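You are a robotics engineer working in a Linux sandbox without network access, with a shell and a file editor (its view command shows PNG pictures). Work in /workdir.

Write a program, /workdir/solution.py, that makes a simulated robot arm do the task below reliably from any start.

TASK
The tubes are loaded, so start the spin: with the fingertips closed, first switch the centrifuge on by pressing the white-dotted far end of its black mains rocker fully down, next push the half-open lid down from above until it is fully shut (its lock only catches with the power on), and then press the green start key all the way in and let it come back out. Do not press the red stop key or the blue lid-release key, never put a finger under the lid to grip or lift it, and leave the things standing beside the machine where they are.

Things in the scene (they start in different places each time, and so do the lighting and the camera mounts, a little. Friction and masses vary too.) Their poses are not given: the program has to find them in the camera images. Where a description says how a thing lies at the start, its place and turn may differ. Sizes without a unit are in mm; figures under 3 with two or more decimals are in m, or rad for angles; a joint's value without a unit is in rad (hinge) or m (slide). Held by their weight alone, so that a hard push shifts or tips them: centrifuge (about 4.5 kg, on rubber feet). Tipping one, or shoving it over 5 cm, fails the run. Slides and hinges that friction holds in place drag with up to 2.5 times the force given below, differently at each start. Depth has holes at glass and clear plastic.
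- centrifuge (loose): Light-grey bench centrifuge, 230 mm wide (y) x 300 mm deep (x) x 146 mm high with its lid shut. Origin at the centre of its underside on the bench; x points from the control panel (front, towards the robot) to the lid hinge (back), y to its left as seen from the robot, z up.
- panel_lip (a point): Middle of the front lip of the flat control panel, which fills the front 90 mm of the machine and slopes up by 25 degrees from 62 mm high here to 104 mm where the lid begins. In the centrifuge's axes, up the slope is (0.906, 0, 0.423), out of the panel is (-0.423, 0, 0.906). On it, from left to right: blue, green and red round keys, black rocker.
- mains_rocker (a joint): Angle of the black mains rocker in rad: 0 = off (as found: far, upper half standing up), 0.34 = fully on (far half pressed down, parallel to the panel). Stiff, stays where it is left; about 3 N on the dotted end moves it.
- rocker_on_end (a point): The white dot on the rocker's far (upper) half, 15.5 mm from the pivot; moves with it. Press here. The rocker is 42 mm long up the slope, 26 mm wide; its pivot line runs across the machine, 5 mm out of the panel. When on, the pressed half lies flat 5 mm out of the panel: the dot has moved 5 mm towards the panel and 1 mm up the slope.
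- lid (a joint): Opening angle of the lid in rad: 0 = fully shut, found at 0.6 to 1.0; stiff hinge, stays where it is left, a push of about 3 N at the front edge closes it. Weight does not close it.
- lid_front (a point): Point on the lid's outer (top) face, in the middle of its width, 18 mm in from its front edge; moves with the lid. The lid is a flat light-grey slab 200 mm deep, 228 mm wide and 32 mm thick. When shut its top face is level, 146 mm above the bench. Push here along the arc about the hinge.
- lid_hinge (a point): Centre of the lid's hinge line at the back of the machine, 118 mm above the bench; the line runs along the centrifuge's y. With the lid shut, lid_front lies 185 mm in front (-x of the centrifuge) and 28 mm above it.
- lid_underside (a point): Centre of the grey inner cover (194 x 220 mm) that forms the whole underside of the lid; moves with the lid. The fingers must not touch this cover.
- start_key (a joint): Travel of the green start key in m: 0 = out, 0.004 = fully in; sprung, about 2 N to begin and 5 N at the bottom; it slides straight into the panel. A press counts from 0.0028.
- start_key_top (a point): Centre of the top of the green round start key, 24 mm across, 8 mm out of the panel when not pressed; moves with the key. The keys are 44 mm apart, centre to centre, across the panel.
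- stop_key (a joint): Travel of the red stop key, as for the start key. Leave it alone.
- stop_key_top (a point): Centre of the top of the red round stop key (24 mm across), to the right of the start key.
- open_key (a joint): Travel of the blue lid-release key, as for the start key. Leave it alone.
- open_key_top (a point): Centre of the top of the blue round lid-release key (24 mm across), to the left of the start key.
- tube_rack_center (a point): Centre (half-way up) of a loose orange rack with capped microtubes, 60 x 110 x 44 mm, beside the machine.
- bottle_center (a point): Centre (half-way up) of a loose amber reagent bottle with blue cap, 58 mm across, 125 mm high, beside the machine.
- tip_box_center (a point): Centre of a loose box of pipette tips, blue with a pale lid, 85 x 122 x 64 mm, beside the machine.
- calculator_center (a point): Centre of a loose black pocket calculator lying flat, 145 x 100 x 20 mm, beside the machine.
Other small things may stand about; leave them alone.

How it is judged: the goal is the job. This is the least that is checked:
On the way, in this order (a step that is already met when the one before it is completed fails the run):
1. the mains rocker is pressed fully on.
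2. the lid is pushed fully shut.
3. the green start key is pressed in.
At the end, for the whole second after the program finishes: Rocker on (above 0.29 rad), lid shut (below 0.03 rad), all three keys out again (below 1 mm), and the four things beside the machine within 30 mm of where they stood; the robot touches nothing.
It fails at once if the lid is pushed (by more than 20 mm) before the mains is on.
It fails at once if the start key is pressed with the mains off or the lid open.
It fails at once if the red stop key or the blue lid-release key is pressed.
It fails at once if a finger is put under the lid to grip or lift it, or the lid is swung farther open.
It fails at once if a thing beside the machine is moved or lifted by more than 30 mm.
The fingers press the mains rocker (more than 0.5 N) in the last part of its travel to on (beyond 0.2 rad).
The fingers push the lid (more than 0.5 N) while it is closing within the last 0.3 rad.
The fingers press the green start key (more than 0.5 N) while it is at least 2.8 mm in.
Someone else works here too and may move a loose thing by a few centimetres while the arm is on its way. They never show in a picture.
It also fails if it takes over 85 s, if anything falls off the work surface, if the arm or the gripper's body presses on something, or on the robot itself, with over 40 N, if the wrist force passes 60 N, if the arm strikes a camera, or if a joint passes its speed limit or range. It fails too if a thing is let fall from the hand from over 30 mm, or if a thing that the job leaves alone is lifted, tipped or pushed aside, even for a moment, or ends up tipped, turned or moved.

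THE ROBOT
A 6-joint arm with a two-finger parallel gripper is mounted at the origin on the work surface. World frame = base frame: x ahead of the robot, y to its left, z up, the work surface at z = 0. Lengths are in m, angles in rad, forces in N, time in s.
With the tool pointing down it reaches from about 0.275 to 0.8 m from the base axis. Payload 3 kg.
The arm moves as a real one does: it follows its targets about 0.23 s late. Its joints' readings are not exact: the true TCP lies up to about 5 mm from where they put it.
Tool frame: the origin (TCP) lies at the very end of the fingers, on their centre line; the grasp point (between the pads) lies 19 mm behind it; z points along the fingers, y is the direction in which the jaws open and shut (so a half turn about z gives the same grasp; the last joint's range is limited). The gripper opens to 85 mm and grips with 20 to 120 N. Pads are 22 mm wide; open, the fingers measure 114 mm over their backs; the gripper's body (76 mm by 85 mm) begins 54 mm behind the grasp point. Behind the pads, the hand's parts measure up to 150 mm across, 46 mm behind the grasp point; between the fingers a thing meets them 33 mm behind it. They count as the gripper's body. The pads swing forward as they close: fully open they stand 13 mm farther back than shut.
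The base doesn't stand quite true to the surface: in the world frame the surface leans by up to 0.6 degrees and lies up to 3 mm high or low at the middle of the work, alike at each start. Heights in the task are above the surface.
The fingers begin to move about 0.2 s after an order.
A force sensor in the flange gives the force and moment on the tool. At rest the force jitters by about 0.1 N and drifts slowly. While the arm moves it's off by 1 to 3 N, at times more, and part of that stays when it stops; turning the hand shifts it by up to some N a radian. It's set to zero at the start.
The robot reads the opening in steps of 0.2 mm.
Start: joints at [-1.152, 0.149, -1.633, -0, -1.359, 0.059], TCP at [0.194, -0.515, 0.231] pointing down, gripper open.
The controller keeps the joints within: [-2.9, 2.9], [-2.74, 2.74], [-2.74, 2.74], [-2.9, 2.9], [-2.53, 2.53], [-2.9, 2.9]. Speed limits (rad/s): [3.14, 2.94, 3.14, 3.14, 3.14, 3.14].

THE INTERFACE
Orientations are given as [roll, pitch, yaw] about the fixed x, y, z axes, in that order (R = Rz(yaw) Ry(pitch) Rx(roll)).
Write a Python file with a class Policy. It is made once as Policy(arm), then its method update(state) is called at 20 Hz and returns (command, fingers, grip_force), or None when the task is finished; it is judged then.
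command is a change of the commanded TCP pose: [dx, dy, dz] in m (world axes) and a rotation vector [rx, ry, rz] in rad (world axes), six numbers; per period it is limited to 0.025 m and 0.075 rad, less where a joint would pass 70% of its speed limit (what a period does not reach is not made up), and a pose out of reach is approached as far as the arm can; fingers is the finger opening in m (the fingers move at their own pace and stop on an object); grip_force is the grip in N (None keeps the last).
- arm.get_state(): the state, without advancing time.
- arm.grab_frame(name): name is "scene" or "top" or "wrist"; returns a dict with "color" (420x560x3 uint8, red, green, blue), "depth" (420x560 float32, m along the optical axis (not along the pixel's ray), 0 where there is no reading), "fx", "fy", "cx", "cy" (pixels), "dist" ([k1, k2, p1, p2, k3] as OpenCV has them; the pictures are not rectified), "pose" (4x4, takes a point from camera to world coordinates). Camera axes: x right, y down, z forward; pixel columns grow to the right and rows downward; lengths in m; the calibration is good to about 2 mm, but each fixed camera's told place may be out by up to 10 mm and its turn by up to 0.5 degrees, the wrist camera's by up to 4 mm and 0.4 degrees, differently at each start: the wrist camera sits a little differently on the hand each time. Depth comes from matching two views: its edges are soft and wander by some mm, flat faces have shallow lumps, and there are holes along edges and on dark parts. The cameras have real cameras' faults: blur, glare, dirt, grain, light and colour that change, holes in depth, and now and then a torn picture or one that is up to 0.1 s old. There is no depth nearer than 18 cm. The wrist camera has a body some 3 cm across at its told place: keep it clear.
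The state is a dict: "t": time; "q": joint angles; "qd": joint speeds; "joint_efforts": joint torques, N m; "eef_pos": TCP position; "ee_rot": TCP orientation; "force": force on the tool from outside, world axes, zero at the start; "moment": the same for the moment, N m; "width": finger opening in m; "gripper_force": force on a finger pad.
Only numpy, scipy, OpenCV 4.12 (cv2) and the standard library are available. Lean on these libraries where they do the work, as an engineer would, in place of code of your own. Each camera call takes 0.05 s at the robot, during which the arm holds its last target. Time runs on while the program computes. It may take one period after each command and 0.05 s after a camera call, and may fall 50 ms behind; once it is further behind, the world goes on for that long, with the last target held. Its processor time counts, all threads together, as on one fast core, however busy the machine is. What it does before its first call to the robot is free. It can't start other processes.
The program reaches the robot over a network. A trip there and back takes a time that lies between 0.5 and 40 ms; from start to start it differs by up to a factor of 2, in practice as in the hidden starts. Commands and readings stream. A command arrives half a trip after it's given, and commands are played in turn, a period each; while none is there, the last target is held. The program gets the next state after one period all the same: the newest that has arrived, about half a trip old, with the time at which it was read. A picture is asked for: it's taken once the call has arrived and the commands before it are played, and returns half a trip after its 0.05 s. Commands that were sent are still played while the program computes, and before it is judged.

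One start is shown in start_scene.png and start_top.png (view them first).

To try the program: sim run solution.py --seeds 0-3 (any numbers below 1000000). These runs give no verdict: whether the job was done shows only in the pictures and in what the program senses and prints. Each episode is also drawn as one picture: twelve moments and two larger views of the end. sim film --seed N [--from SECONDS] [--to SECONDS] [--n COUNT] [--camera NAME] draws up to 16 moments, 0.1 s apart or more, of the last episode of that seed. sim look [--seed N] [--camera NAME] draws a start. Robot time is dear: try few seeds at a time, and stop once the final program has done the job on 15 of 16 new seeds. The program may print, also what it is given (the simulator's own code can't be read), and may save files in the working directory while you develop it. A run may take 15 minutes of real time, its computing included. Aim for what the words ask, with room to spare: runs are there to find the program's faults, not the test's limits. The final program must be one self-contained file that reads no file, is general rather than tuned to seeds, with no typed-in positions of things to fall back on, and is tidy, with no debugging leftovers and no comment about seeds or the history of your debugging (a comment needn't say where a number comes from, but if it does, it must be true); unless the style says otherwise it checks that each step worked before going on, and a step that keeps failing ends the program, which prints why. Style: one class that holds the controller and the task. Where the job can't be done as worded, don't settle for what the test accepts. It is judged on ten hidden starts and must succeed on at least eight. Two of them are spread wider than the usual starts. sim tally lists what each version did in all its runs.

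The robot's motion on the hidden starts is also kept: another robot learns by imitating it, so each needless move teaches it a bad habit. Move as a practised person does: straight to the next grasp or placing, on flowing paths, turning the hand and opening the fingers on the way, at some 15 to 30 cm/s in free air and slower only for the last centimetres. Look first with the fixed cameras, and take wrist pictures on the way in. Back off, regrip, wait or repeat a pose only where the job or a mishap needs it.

View /workdir/start_scene.png

View /workdir/start_top.png

```bash
cd /workdir; ls -la; sim --help; nproc; python3 -c "import numpy,scipy,cv2;print(numpy.__version__,scipy.__version__,cv2.__version__)"; python3 -c "import matplotlib"
```

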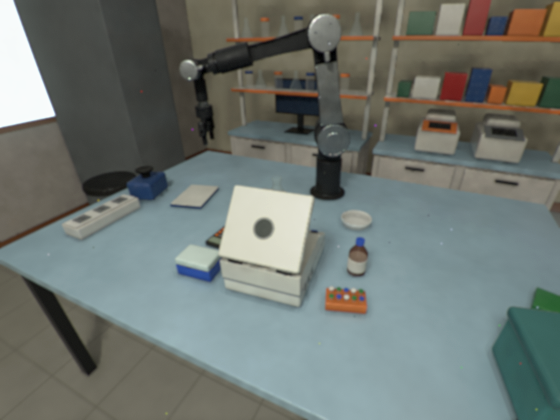

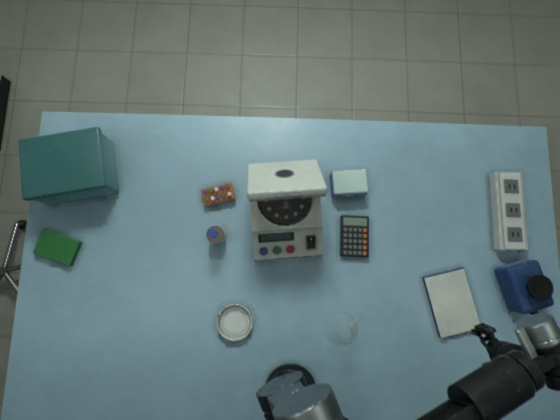

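```text
total 492
drwxr-xr-x  3 agent agent   4096 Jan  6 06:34 .
drwxr-xr-x 23 root  root    4096 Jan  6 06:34 ..
drwxr-xr-x  2 agent agent   4096 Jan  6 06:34 pics
-rw-r--r--  1 agent agent 249966 Jan  1  1970 start_scene.png
-rw-r--r--  1 agent agent 235502 Jan  1  1970 start_top.png
usage: sim [-h] {run,look,film,tally} ...

positional arguments:
  {run,look,film,tally}

options:
  -h, --help            show this help message and exit
4
2.3.5 1.16.1 4.12.0
Traceback (most recent call last):
  File "<string>", line 1, in <module>
    import matplotlib
ModuleNotFoundError: No module named 'matplotlib'
```

```bash
cd /workdir; sim run --help; sim look --help; sim film --help; sim tally; ls pics
```

```text
usage: sim run [-h] [--seeds SEEDS] [--film] program

positional arguments:
  program

options:
  -h, --help     show this help message and exit
  --seeds SEEDS
  --film
usage: sim look [-h] [--seed SEED] [--camera CAMERA]

options:
  -h, --help       show this help message and exit
  --seed SEED
  --camera CAMERA
usage: sim film [-h] [--seed SEED] [--from START] [--to STOP] [--n N]
                [--camera CAMERA]

options:
  -h, --help       show this help message and exit
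  --seed SEED
  --from START
  --to STOP
  --n N
  --camera CAMERA
no runs yet
```

```bash
cd /workdir; mkdir -p dev; cat > dev/probe0.py <<'E'
import numpy as np, pickle, time, os
class Policy:
    def __init__(s, arm):
        s.arm=arm
    def update(s, st):
        d={n:s.arm.grab_frame(n) for n in ("top","scene","wrist")}
        d['top2']=s.arm.grab_frame('top')
        d['st']=st
        k=len([f for f in os.listdir('/workdir/dev') if f.startswith('p0_')])
        pickle.dump(d,open('/workdir/dev/p0_%d_%d.pkl'%(k,os.getpid()),'wb'))
        print(st)
        for n in ("top","scene","wrist"):
            print(n,{k:v for k,v in d[n].items() if k not in('color','depth')})
        return None
E
time sim run dev/probe0.py --seeds 0-5; ls dev pics
```

```text
seed 0: ran (1.58 s)
  peaks (forces smoothed over 0.04 s; joint_speed as a share of its limit): {'wrist_N': 0.03, 'joint_speed': 0.0}
  printed:
    {'t': 0.0, 'q': array([-1.15210183e+00,  1.49601294e-01, -1.63352600e+00,  8.53686650e-05,
           -1.35949777e+00,  5.88756086e-02]), 'qd': array([ 0.00090697, -0.00032428, -0.00108851, -0.00073618, -0.00128795,
            0.00012043]), 'joint_efforts': array([-1.42475328e-01, -2.51586865e+01,  2.01521815e+01, -7.71283840e-01,
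           -2.54481750e-02,  2.41093648e-02]), 'eef_pos': array([ 0.19358775, -0.51454889,  0.23076127]), 'ee_rot': array([-3.14157010e+00,  1.03553237e-03, -1.21099537e+00]), 'force': array([0., 0., 0.]), 'moment': array([-5.76904774e-05, -8.11723448e-04,  4.91019955e-04]), 'gripper_force': 0.0, 'width': 0.085436}
    top {'fx': 379.5575, 'fy': 379.12, 'cx': 279.01875, 'cy': 208.51999999999998, 'dist': array([-0.05472,  0.0615 ,  0.0004 ,  0.00075, -0.02051]), 'pose': array([[-0.01014068, -0.98492729,  0.17267136,  0.38077629],
           [-0.99993468,  0.0108986 ,  0.00344187,  0.05216636],
           [-0.00527187, -0.17262518, -0.98497348,  1.30858813],
           [ 0.        ,  0.        ,  0.        ,  1.        ]])}
    scene {'fx': 293.25, 'fy': 293.25, 'cx': 289.5, 'cy': 216.25, 'dist': array([-0.0305,  0.    ,  0.    ,  0.    ,  0.    ]), 'pose': array([[-0.45034859,  0.48525578, -0.74947513,  1.20568588],
           [ 0.89272396,  0.25898473, -0.36874225,  0.38800523],
           [ 0.01516831, -0.83513696, -0.54983287,  0.6503398 ],
           [ 0.        ,  0.        ,  0.        ,  1.        ]])}
    wrist {'fx': 530.0749999999999, 'fy': 530.0749999999999, 'cx': 275.3, 'cy': 219.9125, 'dist': array([0.0078, 0.    , 0.    , 0.    , 0.    ]), 'pose': array([[-9.35981799e-01, -3.37199557e-01, -1.01165859e-01,
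             2.30498087e-01],
           [-3.52048331e-01,  8.96677196e-01,  2.68387740e-01,
            -5.80215161e-01],
           [ 2.12892143e-04,  2.86821311e-01, -9.57984076e-01,
             3.72480385e-01],
           [ 0.00000000e+00,  0.00000000e+00,  0.00000000e+00,
             1.00000000e+00]])}
seed 1: ran (1.58 s)
  peaks (forces smoothed over 0.04 s; joint_speed as a share of its limit): {'wrist_N': 0.03, 'joint_speed': 0.0}
  printed:
    {'t': 0.0, 'q': array([-1.15209045e+00,  1.49611724e-01, -1.63354187e+00,  7.40402414e-05,
           -1.35949456e+00,  5.89057116e-02]), 'qd': array([ 5.05601945e-05,  2.79427973e-04, -9.05849286e-04, -2.72294670e-04,
            1.09516503e-03,  1.20101352e-03]), 'joint_efforts': array([ -0.12941743, -25.23764754,  20.18198419,  -0.76234141,
             0.04109195,   0.05609764]), 'eef_pos': array([ 0.19358789, -0.51454251,  0.23074828]), 'ee_rot': array([-3.14158254e+00,  1.05792756e-03, -1.21101172e+00]), 'force': array([0., 0., 0.]), 'moment': array([0.00940834, 0.00627186, 0.00354516]), 'gripper_force': 0.0, 'width': 0.085436}
    top {'fx': 379.5575, 'fy': 379.12, 'cx': 279.01875, 'cy': 208.51999999999998, 'dist': array([-0.05472,  0.0615 ,  0.0004 ,  0.00075, -0.02051]), 'pose': array([[-0.02003631, -0.98338033,  0.18044853,  0.35735806],
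           [-0.99972026,  0.02197451,  0.00874815,  0.06380638],
           [-0.01256802, -0.18022277, -0.98354552,  1.32710588],
           [ 0.        ,  0.        ,  0.        ,  1.        ]])}
    scene {'fx': 293.25, 'fy': 293.25, 'cx': 289.5, 'cy': 216.25, 'dist': array([-0.0305,  0.    ,  0.    ,  0.    ,  0.    ]), 'pose': array([[-0.41604007,  0.47694346, -0.77423226,  1.21078575],
           [ 0.90926358,  0.22967189, -0.34711752,  0.3657754 ],
           [ 0.01226396, -0.84839599, -0.52922003,  0.60956414],
           [ 0.        ,  0.        ,  0.        ,  1.        ]])}
    wrist {'fx': 530.0749999999999, 'fy': 530.0749999999999, 'cx': 275.3, 'cy': 219.9125, 'dist': array([0.0078, 0.    , 0.    , 0.    , 0.    ]), 'pose': array([[-9.35981799e-01, -3.37199557e-01, -1.01165859e-01,
             2.30500981e-01],
           [-3.52048331e-01,  8.96677196e-01,  2.68387740e-01,
            -5.80214485e-01],
           [ 2.12892143e-04,  2.86821311e-01, -9.57984076e-01,
             3.72482433e-01],
           [ 0.00000000e+00,  0.00000000e+00,  0.00000000e+00,
             1.00000000e+00]])}
seed 2: ran (1.61 s)
  peaks (forces smoothed over 0.04 s; joint_speed as a share of its limit): {'wrist_N': 0.03, 'joint_speed': 0.0}
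  printed:
    {'t': 0.0, 'q': array([-1.15207513e+00,  1.49612113e-01, -1.63353455e+00,  8.43073666e-05,
           -1.35950694e+00,  5.89148421e-02]), 'qd': array([-0.00010388, -0.00049379,  0.00093923,  0.00022608,  0.00049509,
           -0.0007902 ]), 'joint_efforts': array([-1.42259010e-01, -2.52907260e+01,  2.01498284e+01, -7.72484250e-01,
           -1.99843380e-02, -4.33518645e-02]), 'eef_pos': array([ 0.1935983 , -0.51453736,  0.23075117]), 'ee_rot': array([-3.14157285e+00,  1.06396127e-03, -1.21100769e+00]), 'force': array([0., 0., 0.]), 'moment': array([-0.00014443,  0.00136683,  0.00103071]), 'gripper_force': 0.0, 'width': 0.085436}
    top {'fx': 379.5575, 'fy': 379.12, 'cx': 279.01875, 'cy': 208.51999999999998, 'dist': array([-0.05472,  0.0615 ,  0.0004 ,  0.00075, -0.02051]), 'pose': array([[ 0.01123499, -0.98401801,  0.17771416,  0.37208438],
           [-0.99973882, -0.01459112, -0.01758932,  0.07829162],
           [ 0.01990126, -0.17747013, -0.98392494,  1.33861169],
           [ 0.        ,  0.        ,  0.        ,  1.        ]])}
    scene {'fx': 293.25, 'fy': 293.25, 'cx': 289.5, 'cy': 216.25, 'dist': array([-0.0305,  0.    ,  0.    ,  0.    ,  0.    ]), 'pose': array([[-0.4552799 ,  0.48319693, -0.74782414,  1.22319215],
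           [ 0.89023693,  0.23376349, -0.39093841,  0.39889935],
           [-0.01408626, -0.84372706, -0.53658757,  0.63136627],
           [ 0.        ,  0.        ,  0.        ,  1.        ]])}
    wrist {'fx': 530.0749999999999, 'fy': 530.0749999999999, 'cx': 275.3, 'cy': 219.9125, 'dist': array([0.0078, 0.    , 0.    , 0.    , 0.    ]), 'pose': array([[-9.35981794e-01, -3.37199561e-01, -1.01165891e-01,
             2.30509395e-01],
           [-3.52048343e-01,  8.96677222e-01,  2.68387636e-01,
            -5.80207884e-01],
           [ 2.12957453e-04,  2.86821225e-01, -9.57984102e-01,
             3.72481768e-01],
           [ 0.00000000e+00,  0.00000000e+00,  0.00000000e+00,
             1.00000000e+00]])}
seed 3: ran (1.57 s)
  peaks (forces smoothed over 0.04 s; joint_speed as a share of its limit): {'wrist_N': 0.03, 'joint_speed': 0.0}
  printed:
    {'t': 0.0, 'q': array([-1.15208617e+00,  1.49610066e-01, -1.63354592e+00,  8.30140095e-05,
           -1.35947924e+00,  5.88997149e-02]), 'qd': array([-0.00030783,  0.00067989,  0.00028722,  0.0004726 , -0.00049997,
           -0.00049937]), 'joint_efforts': array([-1.92657171e-01, -2.53799031e+01,  2.01362627e+01, -7.04928664e-01,
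            8.43059334e-03, -8.61199067e-03]), 'eef_pos': array([ 0.19359393, -0.51454343,  0.23074675]), 'ee_rot': array([-3.14157302e+00,  1.04553819e-03, -1.21100333e+00]), 'force': array([0., 0., 0.]), 'moment': array([-0.00740666,  0.00116009,  0.00564628]), 'gripper_force': 0.0, 'width': 0.085436}
    top {'fx': 379.5575, 'fy': 379.12, 'cx': 279.01875, 'cy': 208.51999999999998, 'dist': array([-0.05472,  0.0615 ,  0.0004 ,  0.00075, -0.02051]), 'pose': array([[ 0.02337864, -0.9888924 ,  0.14678304,  0.38570912],
           [-0.99966338, -0.02147163,  0.01456325,  0.06255642],
           [-0.01124982, -0.1470741 , -0.9890615 ,  1.33640703],
           [ 0.        ,  0.        ,  0.        ,  1.        ]])}
    scene {'fx': 293.25, 'fy': 293.25, 'cx': 289.5, 'cy': 216.25, 'dist': array([-0.0305,  0.    ,  0.    ,  0.    ,  0.    ]), 'pose': array([[-0.44429314,  0.4875531 , -0.75159536,  1.22430613],
           [ 0.89587124,  0.23778049, -0.37533339,  0.38295869],
           [-0.00428025, -0.84009072, -0.54242904,  0.63375002],
           [ 0.        ,  0.        ,  0.        ,  1.        ]])}
    wrist {'fx': 530.0749999999999, 'fy': 530.0749999999999, 'cx': 275.3, 'cy': 219.9125, 'dist': array([0.0078, 0.    , 0.    , 0.    , 0.    ]), 'pose': array([[-9.35981701e-01, -3.37199766e-01, -1.01166066e-01,
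             2.30501977e-01],
           [-3.52048590e-01,  8.96677091e-01,  2.68387752e-01,
            -5.80213511e-01],
           [ 2.13006806e-04,  2.86821396e-01, -9.57984051e-01,
             3.72482120e-01],
           [ 0.00000000e+00,  0.00000000e+00,  0.00000000e+00,
             1.00000000e+00]])}
seed 4: ran (1.58 s)
  peaks (forces smoothed over 0.04 s; joint_speed as a share of its limit): {'wrist_N': 0.03, 'joint_speed': 0.0}
  printed:
    {'t': 0.0, 'q': array([-1.15208777e+00,  1.49612203e-01, -1.63353776e+00,  9.21396214e-05,
           -1.35949218e+00,  5.88989391e-02]), 'qd': array([ 0.00015233,  0.00035438, -0.00020056, -0.00077355, -0.00082692,
            0.00041502]), 'joint_efforts': array([ -0.15276033, -25.33744655,  20.13599295,  -0.74860516,
            -0.07383559,  -0.03292792]), 'eef_pos': array([ 0.19359535, -0.51454179,  0.23074915]), 'ee_rot': array([-3.14156452e+00,  1.05297884e-03, -1.21100606e+00]), 'force': array([0., 0., 0.]), 'moment': array([ 0.00131388, -0.0024574 ,  0.01149943]), 'gripper_force': 0.0, 'width': 0.085436}
    top {'fx': 379.5575, 'fy': 379.12, 'cx': 279.01875, 'cy': 208.51999999999998, 'dist': array([-0.05472,  0.0615 ,  0.0004 ,  0.00075, -0.02051]), 'pose': array([[ 0.01053064, -0.98288439,  0.18392224,  0.36072941],
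           [-0.99967974, -0.00611545,  0.0245565 ,  0.05090308],
           [-0.02301144, -0.18412193, -0.98263401,  1.32635537],
           [ 0.        ,  0.        ,  0.        ,  1.        ]])}
    scene {'fx': 293.25, 'fy': 293.25, 'cx': 289.5, 'cy': 216.25, 'dist': array([-0.0305,  0.    ,  0.    ,  0.    ,  0.    ]), 'pose': array([[-0.42960534,  0.46764208, -0.77249604,  1.22053281],
           [ 0.90300982,  0.21912511, -0.3695368 ,  0.40671355],
           [-0.00353768, -0.8563265 , -0.51642271,  0.63739551],
           [ 0.        ,  0.        ,  0.        ,  1.        ]])}
    wrist {'fx': 530.0749999999999, 'fy': 530.0749999999999, 'cx': 275.3, 'cy': 219.9125, 'dist': array([0.0078, 0.    , 0.    , 0.    , 0.    ]), 'pose': array([[-9.35981749e-01, -3.37199677e-01, -1.01165916e-01,
             2.30499197e-01],
           [-3.52048462e-01,  8.96677201e-01,  2.68387552e-01,
            -5.80216143e-01],
           [ 2.12974146e-04,  2.86821155e-01, -9.57984123e-01,
             3.72482939e-01],
           [ 0.00000000e+00,  0.00000000e+00,  0.00000000e+00,
             1.00000000e+00]])}
seed 5: ran (1.6 s)
  peaks (forces smoothed over 0.04 s; joint_speed as a share of its limit): {'wrist_N': 0.03, 'joint_speed': 0.0}
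  printed:
    {'t': 0.0, 'q': array([-1.15208531e+00,  1.49600135e-01, -1.63354072e+00,  6.56583664e-05,
           -1.35949002e+00,  5.88846388e-02]), 'qd': array([ 0.0006242 ,  0.00136813, -0.00045208, -0.0013261 ,  0.00012637,
            0.00010095]), 'joint_efforts': array([ -0.14680417, -25.44780852,  20.0756805 ,  -0.72085144,
            -0.08999706,   0.02805718]), 'eef_pos': array([ 0.19358921, -0.51454498,  0.23075562]), 'ee_rot': array([-3.14158968e+00,  1.04020378e-03, -1.21098375e+00]), 'force': array([0., 0., 0.]), 'moment': array([-0.01106694, -0.00389237, -0.00094416]), 'gripper_force': 0.0, 'width': 0.085436}
    top {'fx': 379.5575, 'fy': 379.12, 'cx': 279.01875, 'cy': 208.51999999999998, 'dist': array([-0.05472,  0.0615 ,  0.0004 ,  0.00075, -0.02051]), 'pose': array([[-0.01874284, -0.98550846,  0.16858763,  0.37124885],
           [-0.99977786,  0.01684777, -0.01266438,  0.07381719],
           [ 0.00964053, -0.16878755, -0.98560531,  1.31641355],
           [ 0.        ,  0.        ,  0.        ,  1.        ]])}
    scene {'fx': 293.25, 'fy': 293.25, 'cx': 289.5, 'cy': 216.25, 'dist': array([-0.0305,  0.    ,  0.    ,  0.    ,  0.    ]), 'pose': array([[-0.46412716,  0.46372695, -0.75468092,  1.21409342],
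           [ 0.88550571,  0.26366832, -0.3825685 ,  0.37770611],
           [ 0.02157813, -0.8458347 , -0.53300849,  0.63602298],
           [ 0.        ,  0.        ,  0.        ,  1.        ]])}
    wrist {'fx': 530.0749999999999, 'fy': 530.0749999999999, 'cx': 275.3, 'cy': 219.9125, 'dist': array([0.0078, 0.    , 0.    , 0.    , 0.    ]), 'pose': array([[-9.35981763e-01, -3.37199657e-01, -1.01165859e-01,
             2.30507895e-01],
           [-3.52048426e-01,  8.96677172e-01,  2.68387694e-01,
            -5.80208249e-01],
           [ 2.12878094e-04,  2.86821268e-01, -9.57984089e-01,
             3.72480662e-01],
           [ 0.00000000e+00,  0.00000000e+00,  0.00000000e+00,
             1.00000000e+00]])}
6 run
dev:
p0_0_905.pkl
p0_1_908.pkl
p0_2_910.pkl
p0_3_907.pkl
p0_4_1838.pkl
p0_5_1841.pkl
probe0.py

pics:

real	0m11.133s
user	0m0.024s
sys	0m0.008s
```

```bash
cd /workdir; cat > dev/v0.py <<'E'
import pickle,glob,cv2,numpy as np
rows=[];
def cloud(f):
    v,u=np.mgrid[:420,:560]
    K=np.array([[f['fx'],0,f['cx']],[0,f['fy'],f['cy']],[0,0,1]])
    n=cv2.undistortPoints(np.stack([u,v],-1).reshape(-1,1,2).astype(np.float32),K,f['dist']).reshape(420,560,2)
    p=np.dstack([n,np.ones((420,560))])*f['depth'][...,None]
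    return p@f['pose'][:3,:3].T+f['pose'][:3,3]
for p in sorted(glob.glob('dev/p0_*')):
    d=pickle.load(open(p,'rb'));f=d['top']
    P=cloud(f);z=cv2.applyColorMap(np.clip(P[...,2]/0.3*255,0,255).astype(np.uint8),cv2.COLORMAP_TURBO);z[f['depth']==0]=0
    c=lambda a:cv2.resize(a[120:320,180:400],None,fx=2.2,fy=2.2,interpolation=cv2.INTER_CUBIC)
    rows.append(np.hstack([c(f['color'][...,::-1]),c(z)]))
cv2.imwrite('pics/a.png',np.vstack([np.hstack(rows[i:i+2]) for i in (0,2,4)]))
cv2.imwrite('pics/b.png',d['wrist']['color'][...,::-1])
E
python3 dev/v0.py
```

View /workdir/pics/a.png

View /workdir/pics/b.png

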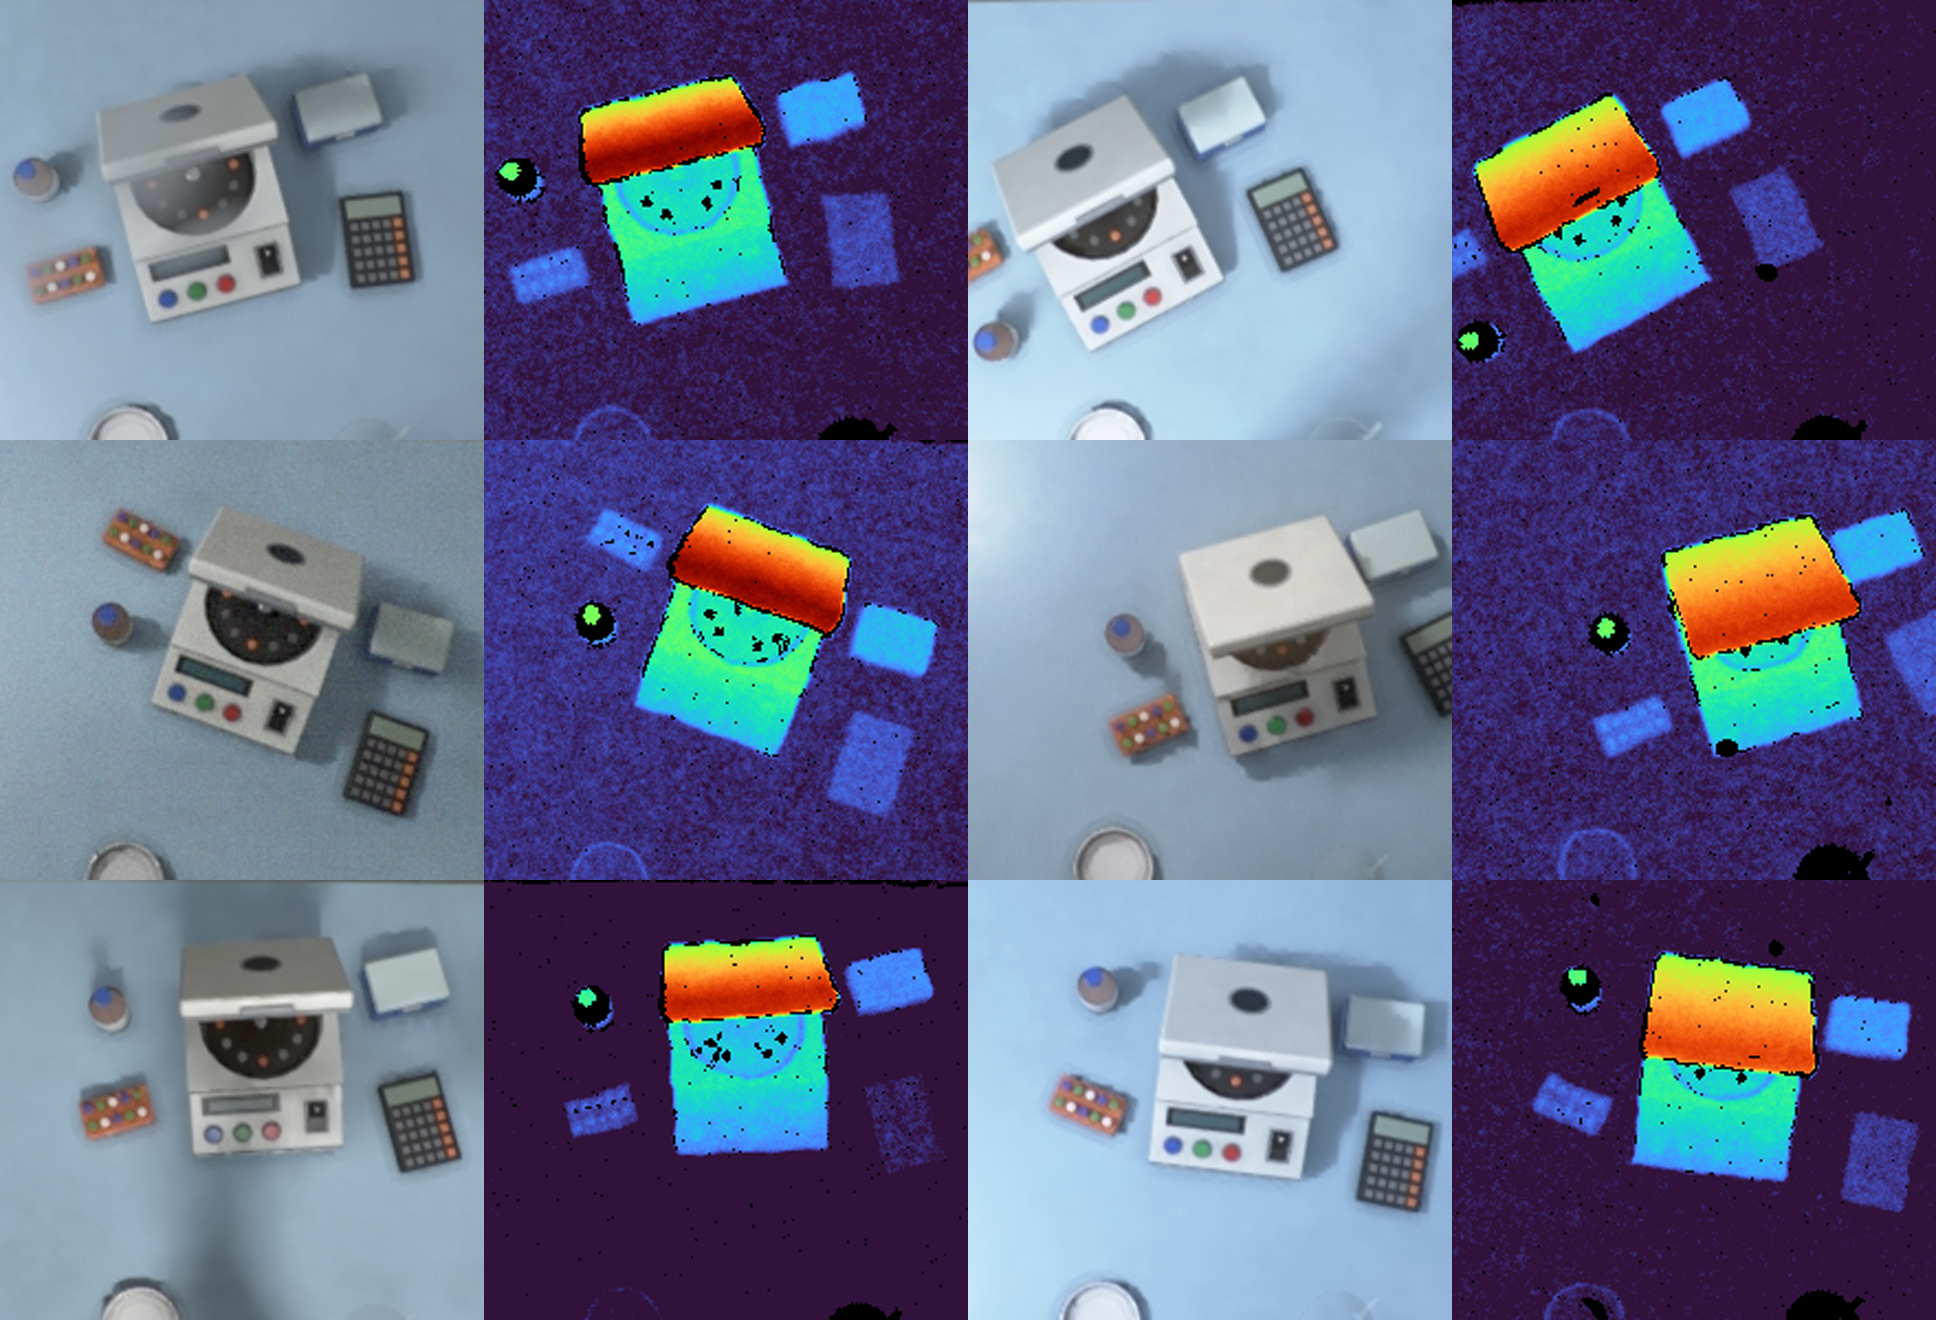

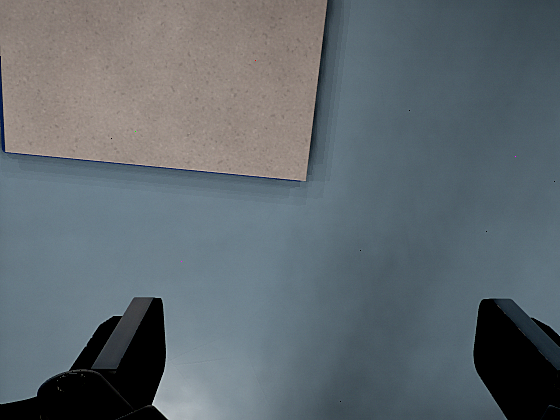

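```bash
cd /workdir; cat > dev/v1.py <<'E'
import pickle,glob,cv2,numpy as np,time
exec(open('dev/v0.py').read().split('for p in')[0])
def plane(P,tol):
    rng=np.random.default_rng(0)
    T=P[rng.integers(len(P),size=(60,3))]
    N=np.cross(T[:,1]-T[:,0],T[:,2]-T[:,0]);N/=np.linalg.norm(N,axis=1)[:,None]+1e-12
    D=np.abs(P@N.T-(N*T[:,0]).sum(1))<tol
    m=D[:,D.sum(0).argmax()]
    for _ in range(3):
        c=P[m].mean(0);n=np.linalg.svd(P[m]-c,full_matrices=False)[2][2]
        m=np.abs((P-c)@n)<tol
    return c,n*np.sign(n[2]),m
ims=[]
for p in sorted(glob.glob('dev/p0_*')):
    d=pickle.load(open(p,'rb'))
    for cam in('top','top2','scene'):
        f=d[cam];P=cloud(f);ok=(f['depth']>0)&(P[...,0]>0.3)&(P[...,0]<0.95)&(abs(P[...,1])<0.45)
        c0,n0,_=plane(P[ok&(abs(P[...,2])<0.03)][::7],0.008)
        H=(P-c0)@n0
        m=ok&(H>0.16)&(H<0.34)
        n,lab,st,_=cv2.connectedComponentsWithStats(m.astype(np.uint8));k=1+st[1:,4].argmax()
        Q=P[lab==k];c,nn,i=plane(Q,0.006)
        yaw=np.arctan2(nn[1],nn[0]);ang=np.arccos(nn@n0)
        ey=np.array([-np.sin(yaw),np.cos(yaw),0]);up=np.cross(nn,ey)
        lo,hi=np.percentile(Q[i]@ey,[1,99]);top=np.percentile(Q[i]@up,99)
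        h=(c-c0)@n0
        hinge=c-0.028*nn; hinge=hinge-up*((hinge-c0)@n0-0.118)/(up@n0); hinge+=ey*((lo+hi)/2-hinge@ey)
        print(p[4:8],cam,len(Q),i.sum(),'tab',c0[2].round(4),n0[:2].round(3),'yaw %.3f ang %.3f w %.3f len %.3f'%(yaw,ang,hi-lo,top-hinge@up),hinge.round(3),'rms',np.std((Q[i]-c)@nn).round(4))
    ims.append(cv2.resize(d['scene']['color'][120:360,130:430,::-1],None,fx=2,fy=2))
cv2.imwrite('pics/a.png',np.vstack([np.hstack(ims[:3]),np.hstack(ims[3:])]))
E
python3 dev/v1.py
```

View /workdir/pics/a.png

```text
p0_0 top 2404 1826 tab 0.0035 [-0.003 -0.009] yaw 0.238 ang 0.916 w 0.215 len 0.207 [0.722 0.117 0.123] rms 0.0019
p0_0 top2 2382 1827 tab 0.0034 [-0.003 -0.008] yaw 0.241 ang 0.916 w 0.215 len 0.206 [0.722 0.117 0.123] rms 0.002
p0_0 scene 5822 5690 tab 0.0112 [ 0.003 -0.013] yaw 0.238 ang 0.921 w 0.217 len 0.199 [0.71  0.115 0.13 ] rms 0.0022
p0_1 top 2934 2460 tab -0.0002 [-0.    -0.013] yaw 0.458 ang 0.720 w 0.217 len 0.205 [0.669 0.254 0.122] rms 0.0022
p0_1 top2 2983 2486 tab -0.0002 [-0.    -0.014] yaw 0.465 ang 0.717 w 0.217 len 0.205 [0.669 0.255 0.122] rms 0.0022
p0_1 scene 5836 5748 tab -0.0027 [-0.004 -0.01 ] yaw 0.466 ang 0.721 w 0.218 len 0.197 [0.682 0.236 0.117] rms 0.0021
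p0_2 top 2484 1948 tab 0.0118 [-0.008 -0.008] yaw -0.344 ang 0.838 w 0.216 len 0.205 [ 0.733 -0.048  0.13 ] rms 0.002
p0_2 top2 2451 1925 tab 0.0118 [-0.007 -0.008] yaw -0.339 ang 0.841 w 0.214 len 0.206 [ 0.733 -0.047  0.13 ] rms 0.002
p0_2 scene 3914 3600 tab -0.0054 [-0.002 -0.014] yaw -0.340 ang 0.834 w 0.218 len 0.199 [ 0.723 -0.039  0.11 ] rms 0.002
p0_3 top 3313 2863 tab 0.0081 [-0.003 -0.001] yaw 0.293 ang 0.636 w 0.216 len 0.204 [ 0.704 -0.013  0.126] rms 0.0022
p0_3 top2 3328 2866 tab 0.0083 [-0.003 -0.001] yaw 0.298 ang 0.640 w 0.217 len 0.202 [ 0.702 -0.013  0.127] rms 0.0023
p0_3 scene 4139 3963 tab 0.0011 [-0.006 -0.004] yaw 0.296 ang 0.631 w 0.217 len 0.196 [ 0.706 -0.005  0.118] rms 0.0024
p0_4 top 2368 1849 tab -0.0122 [-0.001 -0.009] yaw 0.069 ang 0.830 w 0.217 len 0.208 [0.779 0.027 0.106] rms 0.002
p0_4 top2 2374 1859 tab -0.0121 [-0.002 -0.009] yaw 0.062 ang 0.827 w 0.216 len 0.209 [0.78  0.027 0.106] rms 0.0019
p0_4 scene 5423 5272 tab 0.0101 [ 0.002 -0.005] yaw 0.074 ang 0.839 w 0.219 len 0.200 [0.775 0.024 0.127] rms 0.0021
p0_5 top 3154 2716 tab -0.0023 [-0.002 -0.007] yaw -0.146 ang 0.614 w 0.214 len 0.205 [ 0.731 -0.036  0.116] rms 0.0022
p0_5 top2 3179 2736 tab -0.0024 [-0.003 -0.007] yaw -0.149 ang 0.615 w 0.214 len 0.205 [ 0.731 -0.037  0.116] rms 0.0022
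p0_5 scene 4189 3992 tab 0.0081 [ 0.    -0.002] yaw -0.126 ang 0.620 w 0.219 len 0.197 [ 0.736 -0.037  0.126] rms 0.0022
```

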